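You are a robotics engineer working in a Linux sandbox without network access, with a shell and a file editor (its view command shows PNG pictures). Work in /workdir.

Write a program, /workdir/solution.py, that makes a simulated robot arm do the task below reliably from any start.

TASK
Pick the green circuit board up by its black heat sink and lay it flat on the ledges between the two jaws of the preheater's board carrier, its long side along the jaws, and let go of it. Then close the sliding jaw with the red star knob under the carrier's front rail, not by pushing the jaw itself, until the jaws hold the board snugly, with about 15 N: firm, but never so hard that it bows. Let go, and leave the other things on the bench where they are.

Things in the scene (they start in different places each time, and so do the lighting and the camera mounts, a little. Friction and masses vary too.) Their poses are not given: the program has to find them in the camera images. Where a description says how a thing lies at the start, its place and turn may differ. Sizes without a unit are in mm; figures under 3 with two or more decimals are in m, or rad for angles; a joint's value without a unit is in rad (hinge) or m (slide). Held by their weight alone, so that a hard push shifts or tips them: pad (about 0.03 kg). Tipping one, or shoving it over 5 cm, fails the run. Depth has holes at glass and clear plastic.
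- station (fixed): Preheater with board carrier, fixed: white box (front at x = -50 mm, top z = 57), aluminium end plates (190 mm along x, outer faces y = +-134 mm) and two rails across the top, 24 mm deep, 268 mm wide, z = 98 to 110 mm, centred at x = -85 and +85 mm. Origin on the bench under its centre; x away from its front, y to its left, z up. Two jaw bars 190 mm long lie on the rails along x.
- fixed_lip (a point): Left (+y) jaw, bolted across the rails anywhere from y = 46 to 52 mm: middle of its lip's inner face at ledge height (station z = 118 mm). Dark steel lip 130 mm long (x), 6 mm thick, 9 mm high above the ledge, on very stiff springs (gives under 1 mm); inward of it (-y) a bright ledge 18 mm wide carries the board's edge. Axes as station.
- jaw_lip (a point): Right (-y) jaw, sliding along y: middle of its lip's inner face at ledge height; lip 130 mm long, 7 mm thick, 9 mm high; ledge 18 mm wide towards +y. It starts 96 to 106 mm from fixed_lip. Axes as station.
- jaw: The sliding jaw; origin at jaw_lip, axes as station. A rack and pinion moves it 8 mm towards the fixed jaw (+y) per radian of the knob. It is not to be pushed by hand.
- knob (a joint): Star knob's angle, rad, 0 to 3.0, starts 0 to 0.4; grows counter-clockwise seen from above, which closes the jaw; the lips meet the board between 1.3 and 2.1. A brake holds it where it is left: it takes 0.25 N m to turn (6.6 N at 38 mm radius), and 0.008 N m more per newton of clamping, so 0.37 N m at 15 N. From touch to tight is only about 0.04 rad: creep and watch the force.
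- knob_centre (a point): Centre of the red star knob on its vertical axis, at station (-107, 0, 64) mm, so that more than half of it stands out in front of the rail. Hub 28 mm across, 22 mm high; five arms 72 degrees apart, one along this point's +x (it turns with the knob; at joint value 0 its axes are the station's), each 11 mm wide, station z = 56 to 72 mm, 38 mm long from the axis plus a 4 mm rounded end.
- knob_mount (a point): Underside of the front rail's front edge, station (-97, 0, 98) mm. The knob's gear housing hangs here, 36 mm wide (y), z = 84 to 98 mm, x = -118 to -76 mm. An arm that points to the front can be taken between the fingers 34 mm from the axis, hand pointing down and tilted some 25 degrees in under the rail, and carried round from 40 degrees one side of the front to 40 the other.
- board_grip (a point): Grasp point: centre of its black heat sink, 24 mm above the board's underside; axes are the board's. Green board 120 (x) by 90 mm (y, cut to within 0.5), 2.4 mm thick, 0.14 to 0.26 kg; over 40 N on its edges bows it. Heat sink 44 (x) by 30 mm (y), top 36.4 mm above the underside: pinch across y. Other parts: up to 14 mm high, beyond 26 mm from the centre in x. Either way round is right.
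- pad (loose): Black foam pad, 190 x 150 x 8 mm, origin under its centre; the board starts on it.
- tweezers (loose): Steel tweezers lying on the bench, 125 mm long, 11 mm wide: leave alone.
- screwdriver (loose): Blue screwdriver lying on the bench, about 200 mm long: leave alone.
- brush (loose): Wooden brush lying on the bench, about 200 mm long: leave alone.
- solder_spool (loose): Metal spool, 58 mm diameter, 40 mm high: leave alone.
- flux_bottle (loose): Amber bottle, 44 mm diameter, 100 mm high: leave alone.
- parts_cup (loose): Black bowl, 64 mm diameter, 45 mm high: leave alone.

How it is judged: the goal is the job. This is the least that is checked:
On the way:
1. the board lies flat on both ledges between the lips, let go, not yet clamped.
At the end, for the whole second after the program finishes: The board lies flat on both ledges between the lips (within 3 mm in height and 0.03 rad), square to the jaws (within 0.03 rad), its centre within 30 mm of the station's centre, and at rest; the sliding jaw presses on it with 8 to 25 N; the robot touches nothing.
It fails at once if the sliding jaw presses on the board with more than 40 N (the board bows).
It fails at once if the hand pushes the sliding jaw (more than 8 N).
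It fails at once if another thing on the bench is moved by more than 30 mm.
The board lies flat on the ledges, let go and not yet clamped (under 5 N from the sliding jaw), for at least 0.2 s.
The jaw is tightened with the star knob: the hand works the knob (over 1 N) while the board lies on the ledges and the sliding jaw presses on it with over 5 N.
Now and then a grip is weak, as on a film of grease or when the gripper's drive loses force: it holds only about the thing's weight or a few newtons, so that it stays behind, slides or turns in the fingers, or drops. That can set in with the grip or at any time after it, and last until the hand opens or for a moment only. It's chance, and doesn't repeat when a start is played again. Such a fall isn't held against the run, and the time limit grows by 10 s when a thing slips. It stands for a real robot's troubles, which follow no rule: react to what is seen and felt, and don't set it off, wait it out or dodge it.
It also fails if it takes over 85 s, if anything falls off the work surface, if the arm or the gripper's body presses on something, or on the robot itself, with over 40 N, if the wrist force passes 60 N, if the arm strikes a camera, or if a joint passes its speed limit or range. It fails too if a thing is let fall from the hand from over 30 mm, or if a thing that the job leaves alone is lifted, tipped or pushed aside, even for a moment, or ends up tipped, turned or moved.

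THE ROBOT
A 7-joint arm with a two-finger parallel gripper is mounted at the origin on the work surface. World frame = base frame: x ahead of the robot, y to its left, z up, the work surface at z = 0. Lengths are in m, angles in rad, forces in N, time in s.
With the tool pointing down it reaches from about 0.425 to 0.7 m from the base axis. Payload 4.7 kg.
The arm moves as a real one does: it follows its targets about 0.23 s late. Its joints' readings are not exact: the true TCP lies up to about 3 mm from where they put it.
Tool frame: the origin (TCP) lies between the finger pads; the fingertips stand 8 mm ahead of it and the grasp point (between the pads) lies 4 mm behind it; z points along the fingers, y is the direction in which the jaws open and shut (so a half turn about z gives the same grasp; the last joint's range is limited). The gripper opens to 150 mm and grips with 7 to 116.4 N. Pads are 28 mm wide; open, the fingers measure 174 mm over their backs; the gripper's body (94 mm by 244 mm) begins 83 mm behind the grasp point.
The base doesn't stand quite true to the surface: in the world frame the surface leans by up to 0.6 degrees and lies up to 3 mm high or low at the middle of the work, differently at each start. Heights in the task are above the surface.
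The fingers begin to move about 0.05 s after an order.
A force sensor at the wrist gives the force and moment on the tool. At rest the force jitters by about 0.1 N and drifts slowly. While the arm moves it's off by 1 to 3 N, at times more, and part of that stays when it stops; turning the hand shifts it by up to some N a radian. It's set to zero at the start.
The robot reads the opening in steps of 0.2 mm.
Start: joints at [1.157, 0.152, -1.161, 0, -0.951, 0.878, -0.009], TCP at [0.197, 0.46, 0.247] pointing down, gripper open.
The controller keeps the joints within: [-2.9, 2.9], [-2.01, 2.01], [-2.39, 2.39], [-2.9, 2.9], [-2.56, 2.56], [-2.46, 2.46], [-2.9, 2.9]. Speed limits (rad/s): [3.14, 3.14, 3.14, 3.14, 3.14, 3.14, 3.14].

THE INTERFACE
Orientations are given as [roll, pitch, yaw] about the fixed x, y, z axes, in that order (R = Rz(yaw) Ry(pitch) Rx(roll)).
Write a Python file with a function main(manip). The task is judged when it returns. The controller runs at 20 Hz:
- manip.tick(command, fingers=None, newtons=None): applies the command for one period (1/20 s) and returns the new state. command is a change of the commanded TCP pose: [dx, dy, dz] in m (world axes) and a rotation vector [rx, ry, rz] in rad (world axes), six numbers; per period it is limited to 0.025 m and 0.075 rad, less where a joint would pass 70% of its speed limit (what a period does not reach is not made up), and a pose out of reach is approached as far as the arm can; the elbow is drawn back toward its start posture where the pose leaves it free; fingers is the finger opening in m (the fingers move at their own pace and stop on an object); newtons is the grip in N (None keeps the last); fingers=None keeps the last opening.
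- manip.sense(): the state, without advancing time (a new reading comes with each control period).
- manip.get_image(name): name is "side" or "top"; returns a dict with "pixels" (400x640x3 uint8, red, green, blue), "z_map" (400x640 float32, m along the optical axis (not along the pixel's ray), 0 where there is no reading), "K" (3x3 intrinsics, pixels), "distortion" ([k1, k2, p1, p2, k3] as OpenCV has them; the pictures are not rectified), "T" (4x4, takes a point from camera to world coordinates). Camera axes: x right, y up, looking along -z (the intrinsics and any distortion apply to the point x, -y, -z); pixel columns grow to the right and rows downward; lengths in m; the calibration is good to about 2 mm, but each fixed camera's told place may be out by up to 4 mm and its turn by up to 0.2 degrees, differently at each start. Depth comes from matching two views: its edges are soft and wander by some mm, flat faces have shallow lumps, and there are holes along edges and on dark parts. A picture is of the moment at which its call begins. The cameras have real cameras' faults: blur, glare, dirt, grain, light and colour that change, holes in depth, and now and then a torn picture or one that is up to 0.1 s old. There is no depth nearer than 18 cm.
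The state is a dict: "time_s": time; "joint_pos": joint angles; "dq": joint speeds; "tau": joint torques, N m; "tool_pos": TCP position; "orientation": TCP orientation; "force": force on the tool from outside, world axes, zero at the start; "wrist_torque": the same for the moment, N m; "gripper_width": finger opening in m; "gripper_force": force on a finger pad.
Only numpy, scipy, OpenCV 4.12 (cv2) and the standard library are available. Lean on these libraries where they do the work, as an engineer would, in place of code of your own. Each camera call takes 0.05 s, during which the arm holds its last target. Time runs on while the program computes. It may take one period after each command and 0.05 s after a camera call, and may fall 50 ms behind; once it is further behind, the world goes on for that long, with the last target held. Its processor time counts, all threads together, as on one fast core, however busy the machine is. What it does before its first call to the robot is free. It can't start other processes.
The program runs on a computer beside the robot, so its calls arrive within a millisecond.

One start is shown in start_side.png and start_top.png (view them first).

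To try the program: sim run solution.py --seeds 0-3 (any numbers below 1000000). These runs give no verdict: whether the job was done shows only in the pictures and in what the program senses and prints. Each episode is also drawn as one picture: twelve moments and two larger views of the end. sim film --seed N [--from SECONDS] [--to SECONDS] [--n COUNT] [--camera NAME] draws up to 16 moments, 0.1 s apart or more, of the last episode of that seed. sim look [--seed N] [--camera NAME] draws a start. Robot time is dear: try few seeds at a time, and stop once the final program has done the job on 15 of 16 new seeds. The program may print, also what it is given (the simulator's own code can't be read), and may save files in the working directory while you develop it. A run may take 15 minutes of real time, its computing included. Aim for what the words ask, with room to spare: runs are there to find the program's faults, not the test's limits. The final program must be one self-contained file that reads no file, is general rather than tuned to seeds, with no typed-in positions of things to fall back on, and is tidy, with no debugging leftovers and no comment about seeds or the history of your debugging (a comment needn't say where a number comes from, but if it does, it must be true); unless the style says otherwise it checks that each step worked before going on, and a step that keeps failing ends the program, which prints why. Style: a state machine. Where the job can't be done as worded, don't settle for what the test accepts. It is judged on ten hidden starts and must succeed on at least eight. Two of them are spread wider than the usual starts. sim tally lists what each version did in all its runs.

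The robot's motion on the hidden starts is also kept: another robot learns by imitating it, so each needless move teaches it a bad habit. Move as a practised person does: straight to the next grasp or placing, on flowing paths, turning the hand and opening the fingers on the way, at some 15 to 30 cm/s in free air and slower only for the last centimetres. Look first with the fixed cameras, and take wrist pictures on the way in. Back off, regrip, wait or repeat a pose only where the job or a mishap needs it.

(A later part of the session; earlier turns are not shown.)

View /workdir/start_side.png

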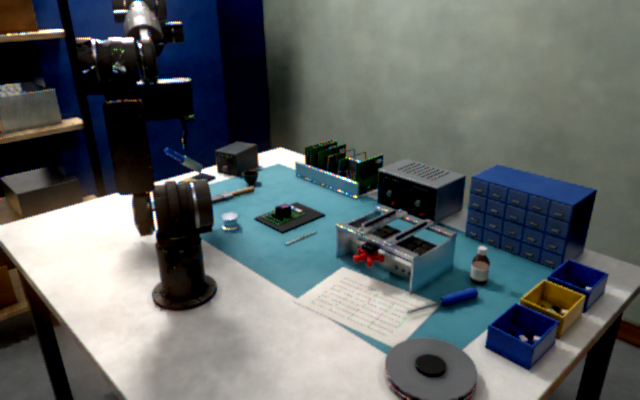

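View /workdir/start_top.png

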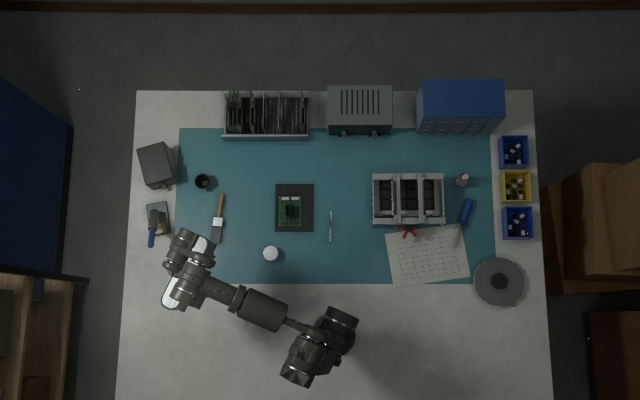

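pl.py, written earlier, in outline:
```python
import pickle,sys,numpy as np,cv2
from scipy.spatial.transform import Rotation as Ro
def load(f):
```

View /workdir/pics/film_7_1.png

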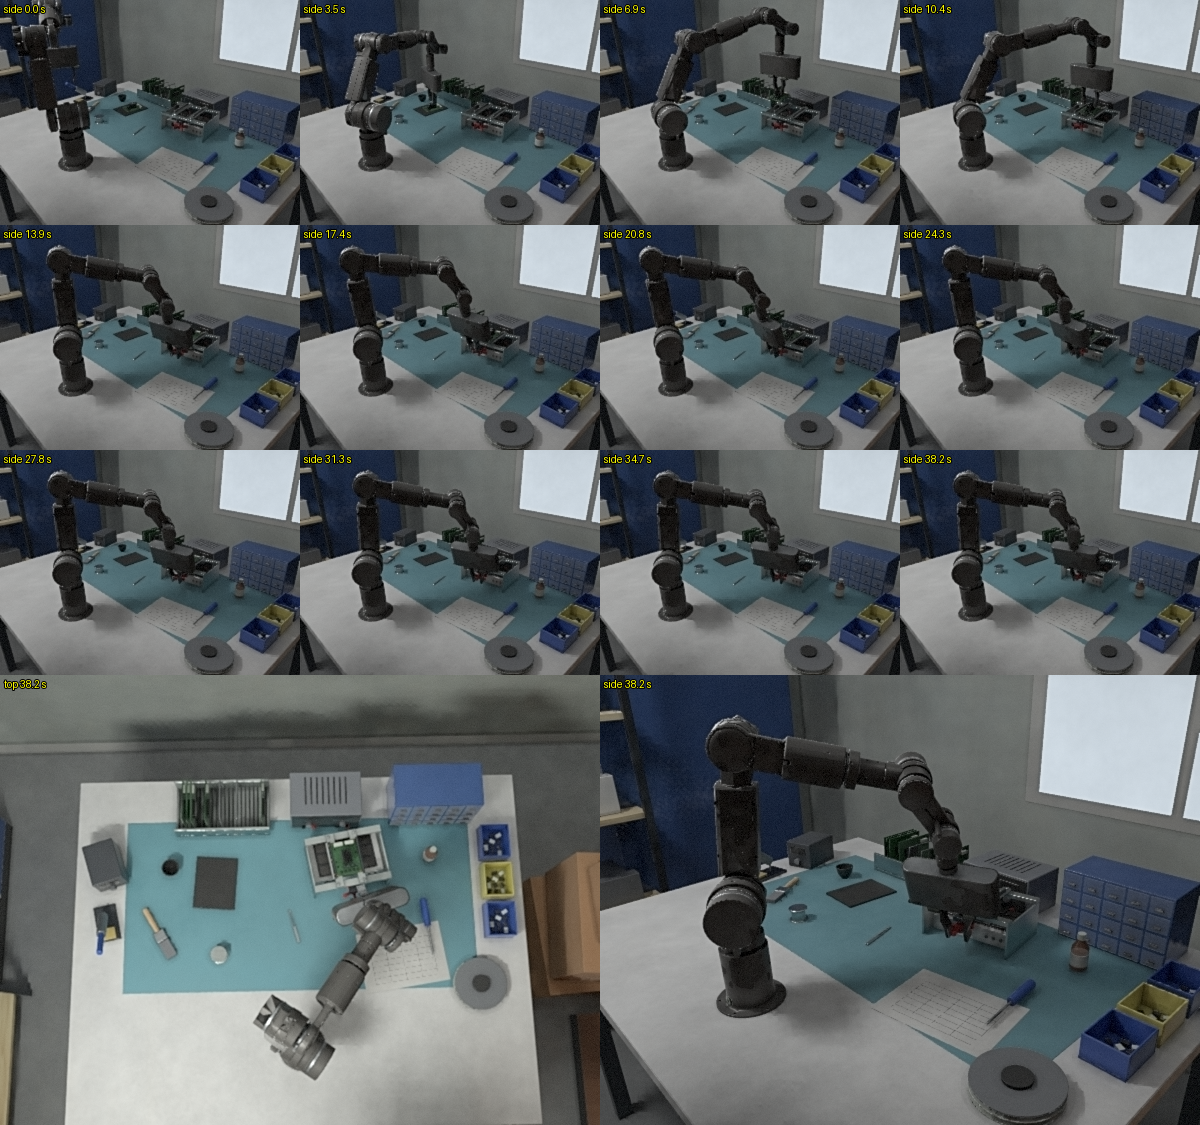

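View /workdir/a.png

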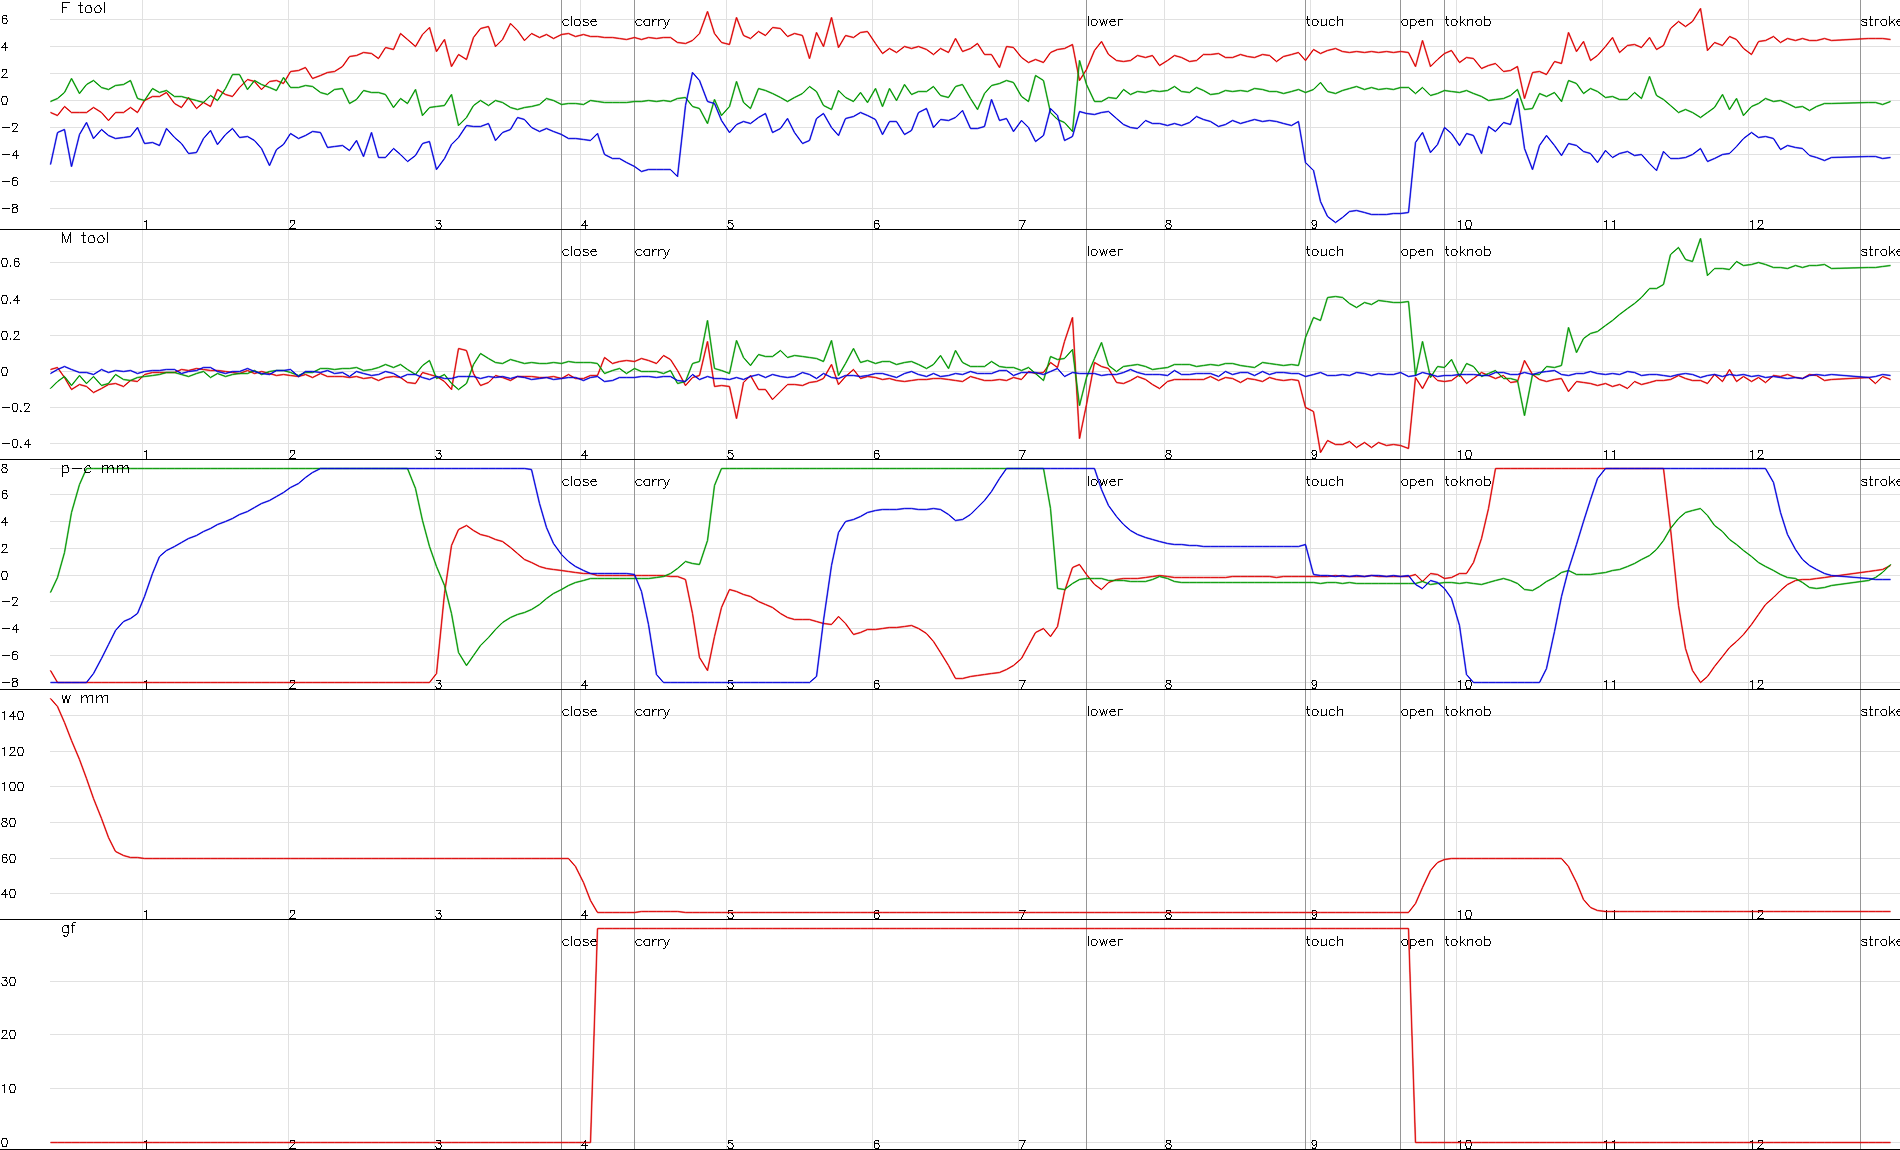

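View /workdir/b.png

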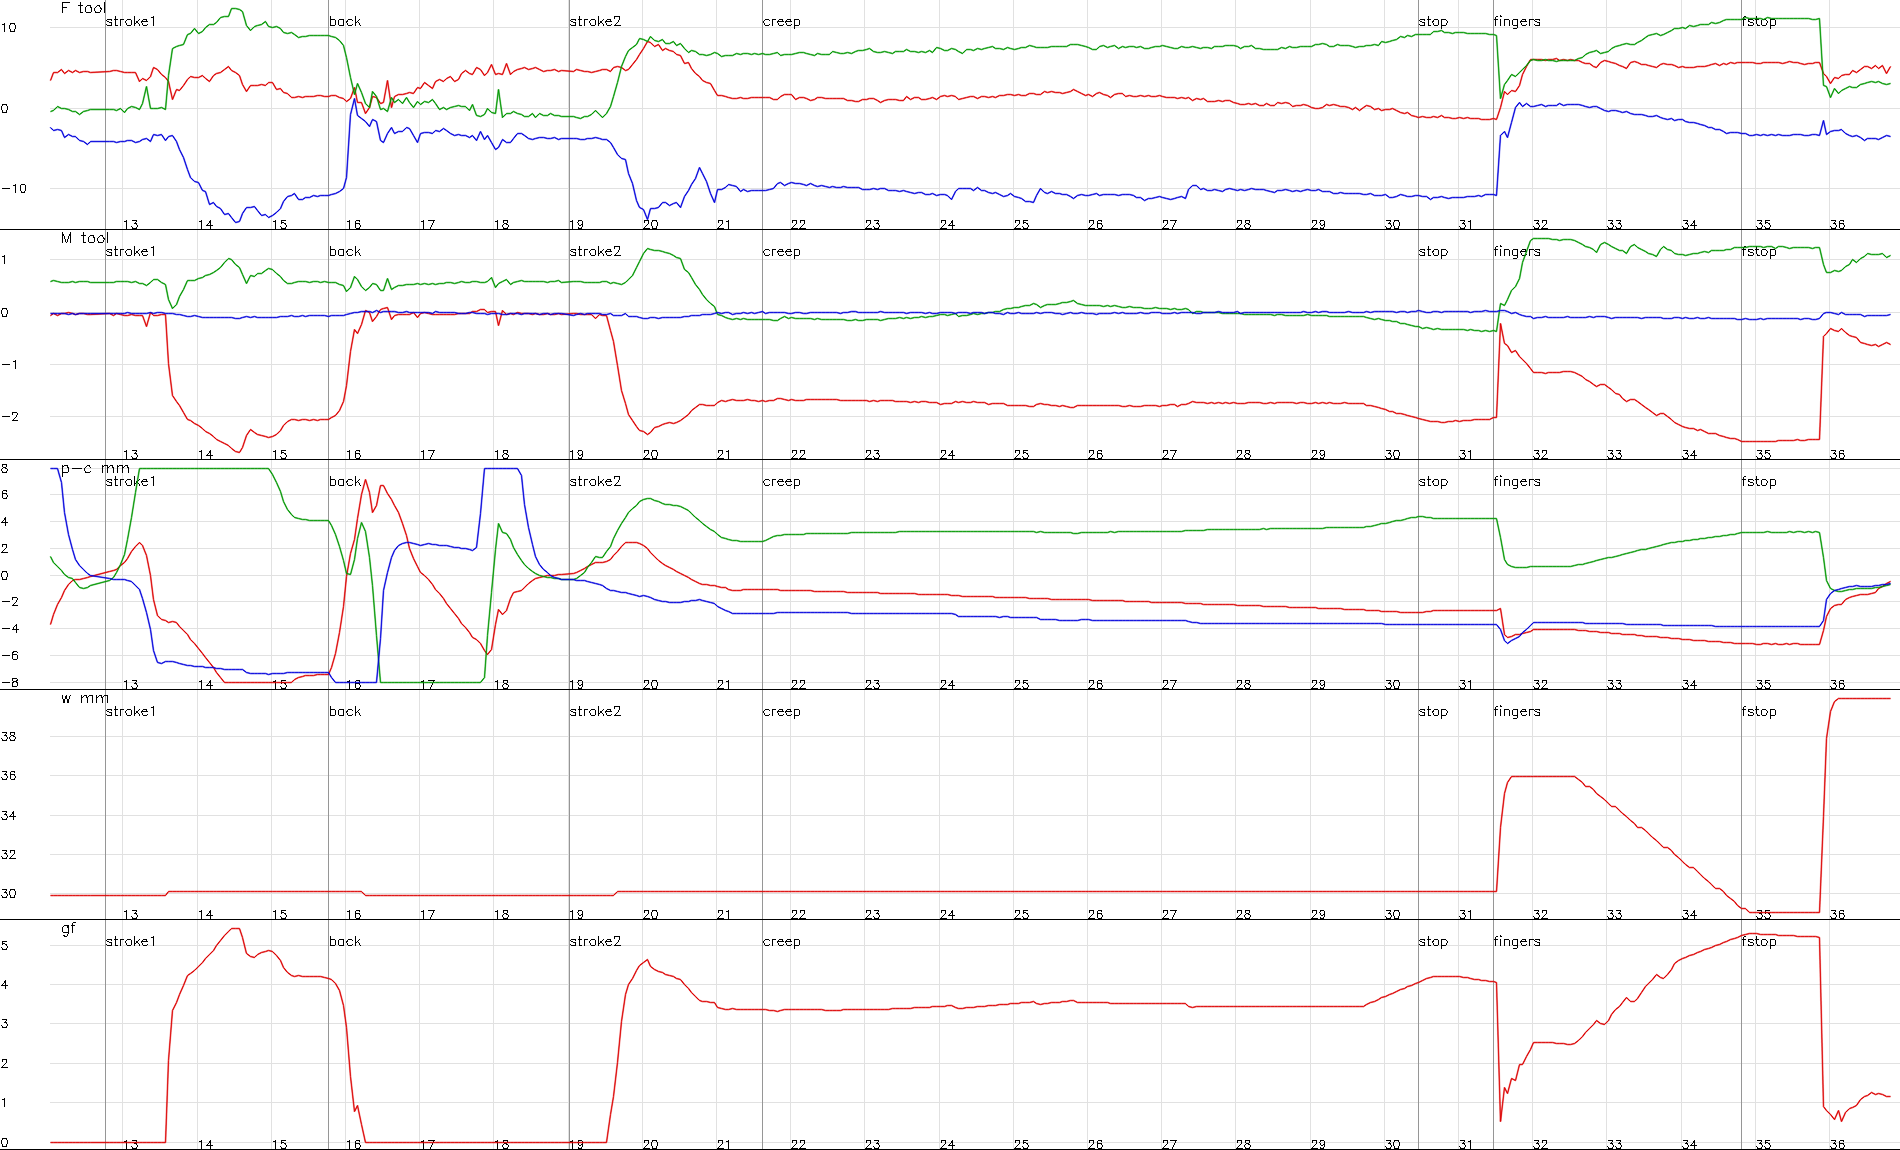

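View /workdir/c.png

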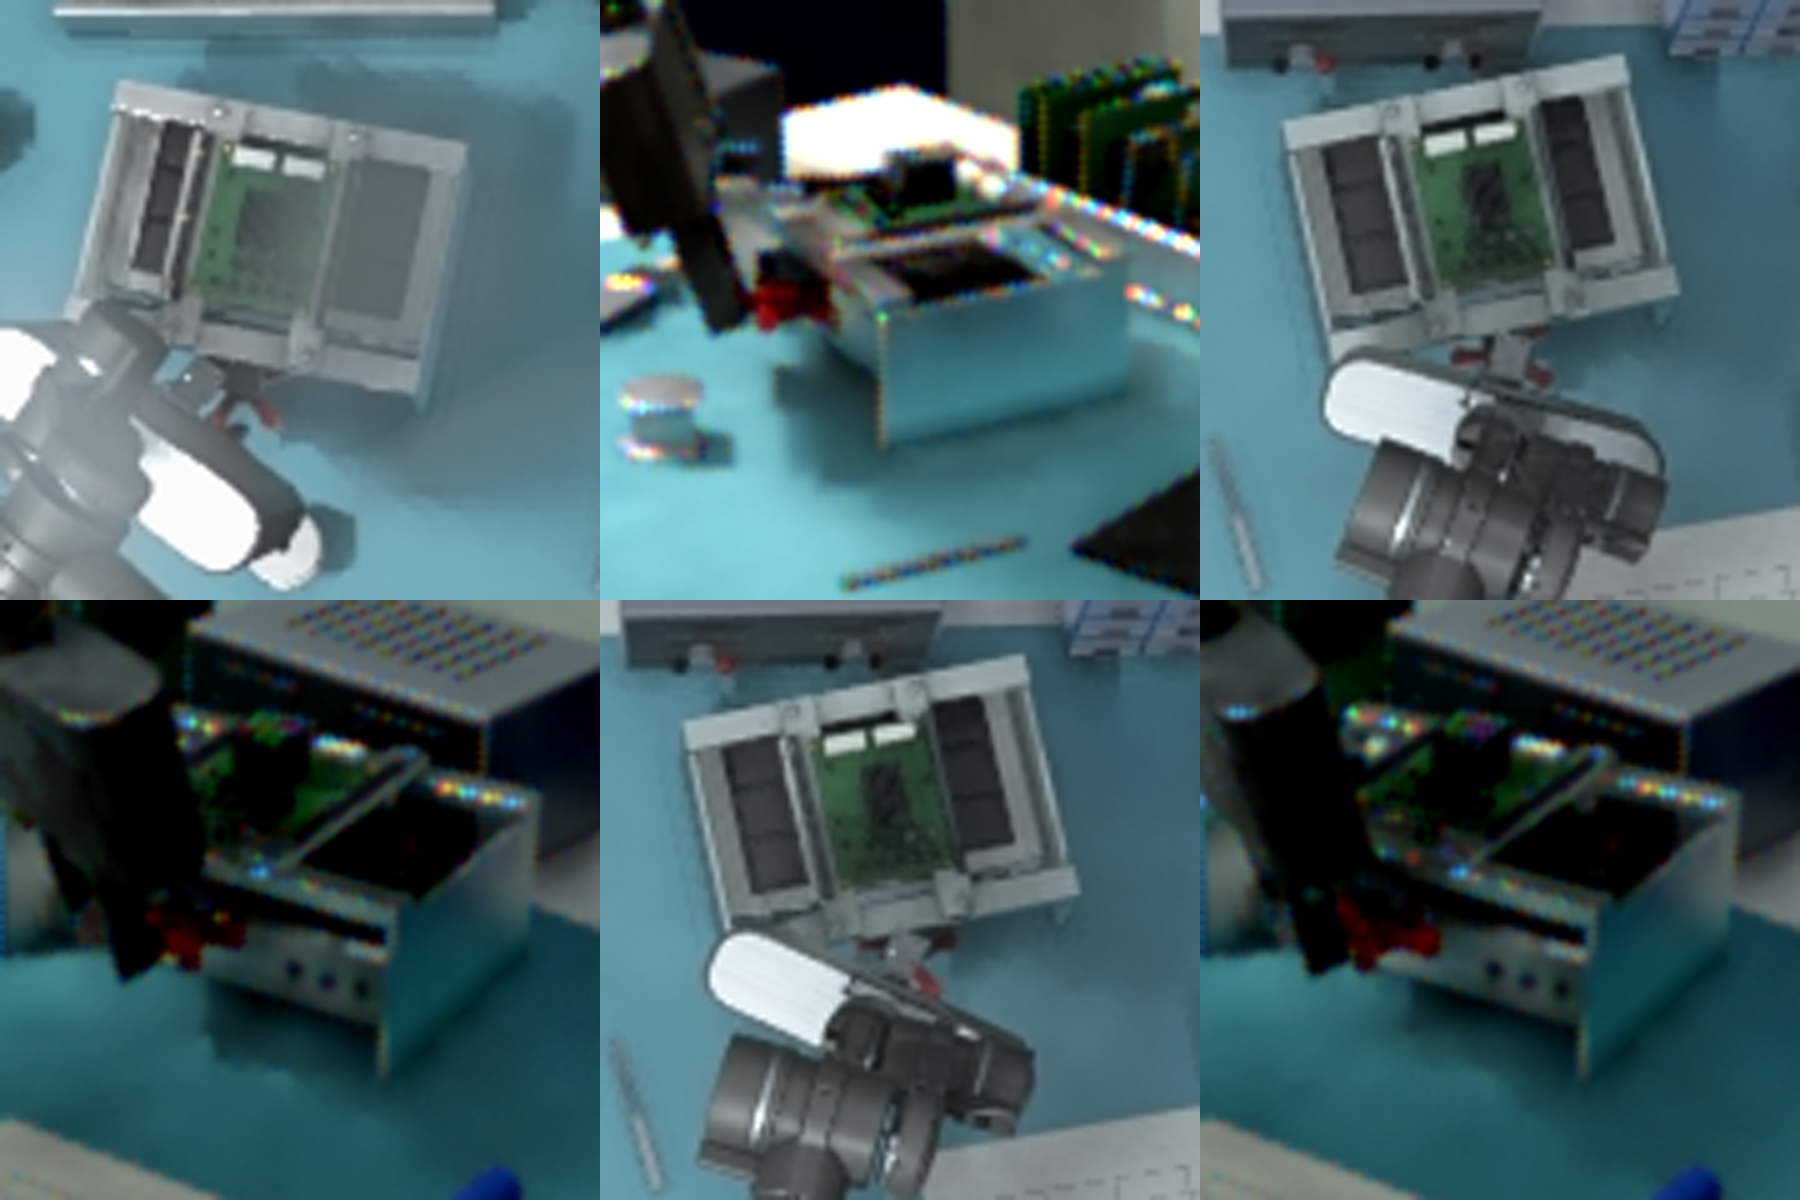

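```bash
cd /workdir; cat > an.py <<'E'
from pl import *
exec(open('p_head.py').read()+open('p_vis.py').read())
np.set_printoptions(suppress=True,linewidth=200,precision=3)
d=load('logs/12275.pkl');t=d['t']
K=Frame.level(.6319,-.1704,0,.1797).moved(KNOB_CENTRE,np.pi)
b=(t>18.7)&(t<19.3);F=d['F']-d['F'][b].mean(0);M=d['Mt']-d['Mt'][b].mean(0);N=2*d['gf']
m=N>4
A=np.c_[N,F[:,2]][m];x=np.linalg.lstsq(A,M[m,0],rcond=None)[0];print('Mx',x,(A@x-M[m,0]).std())
A=np.c_[F[:,0],F[:,2],t*0+1][m];x=np.linalg.lstsq(A,M[m,1],rcond=None)[0];print('My',x,(A@x-M[m,1]).std())
L=.235
Fy=(.015*F[:,2]-M[:,0])/L;Fx=M[:,1]/L
xc=(M[:,2]+.015*Fx)/np.maximum(N,2)
Fw=d['R'].apply(np.c_[Fx,Fy,F[:,2]])
pc=d['p']+d['R'].apply([0,.015,0]);r=pc-K.pos
tau_a=-np.cross(r,Fw)[:,2]
pc2=d['p']+d['R'].apply(np.c_[xc,t*0+.015,t*0]);tau_b=-np.cross(pc2-K.pos,Fw)[:,2]
loc=K.local(d['p']+d['R'].apply([0,.0095,0]));ang=np.arctan2(loc[:,1],loc[:,0])
ty=K.rot.inv().apply(d['R'].apply([0,-1,0]));yaw=np.arctan2(-ty[:,0],ty[:,1])
Fr=Fx*np.cos(.3)-F[:,2]*np.sin(.3)
cv2.imwrite('a.png',plot(d,12.5,37,panels=[('tau',np.clip(np.c_[tau_a,tau_b],.15,.5)),('N,Fy,Fr',np.c_[N,Fy,Fr]),('xc',np.clip(xc[:,None]*1e3,-20,20)),('ang,yaw',np.c_[ang,yaw]),('r,z',np.clip(np.c_[np.hypot(loc[:,0],loc[:,1])-.039,loc[:,2]]*1e3,-12,12))]))
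for f,S,mid in (('12275',Frame.level(.6319,-.1704,0,.1797),-1.26),('63512',Frame.level(.5711,.2661,0,-.1958),-.9)):
    d=pickle.load(open(f'logs/{f}.pkl','rb'));v=View(d['top'],np.zeros(3));sh=camera_shift(v,d['s']['joint_pos'][0])
    v=View([i[2] for i in d['I'][3:6]],sh)
    g=v.flatten(v.greenness(),S.moved([0,0,.12]),span(.04,.004),span(.07,.003));print(g.mean(0))
E
python3 an.py
```

View /workdir/a.png

```text
Mx [-0.007  0.222] 0.8974295444868715
My [ 0.219 -0.023  0.045] 0.30837270370342934
DBG foot [-3.993 11.248] [ 0.3  0.4  0.2  0.2  0.2  0.   0.2  0.1  0.4  0.8  0.5  0.   0.2  0.3  0.3  0.3 -0.2  0.4 -0.4  0.   0.2 -0. ]
[-0.017 -0.024 -0.035 -0.047 -0.044 -0.033 -0.011  0.018  0.067  0.12   0.153  0.166  0.162  0.155  0.147  0.134  0.113  0.088  0.059  0.044  0.041  0.041  0.043  0.042  0.047  0.056  0.072  0.098
  0.13   0.159  0.179  0.187  0.186  0.186  0.187  0.179  0.159  0.12   0.061  0.018 -0.01  -0.025 -0.023 -0.014 -0.008 -0.01  -0.015 -0.014]
DBG foot [4.079 3.058] [ 0.4 -0.2 -0.2 -0.2 -0.2  0.2  0.1 -0.  -0.1  0.5 -0.5 -0.4  0.4  0.3 -0.3  0.1 -0.4 -1.2 -0.5  0.3  0.6  0.1]
[-0.023 -0.023 -0.023 -0.023 -0.023 -0.022 -0.018 -0.008  0.004  0.019  0.03   0.034  0.032  0.028  0.025  0.022  0.021  0.022  0.021  0.016  0.014  0.014  0.013  0.013  0.015  0.017  0.019  0.024
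  0.036  0.057  0.08   0.102  0.12   0.129  0.138  0.141  0.135  0.114  0.074  0.032  0.005 -0.013 -0.022 -0.02  -0.012 -0.007 -0.008 -0.009]
```

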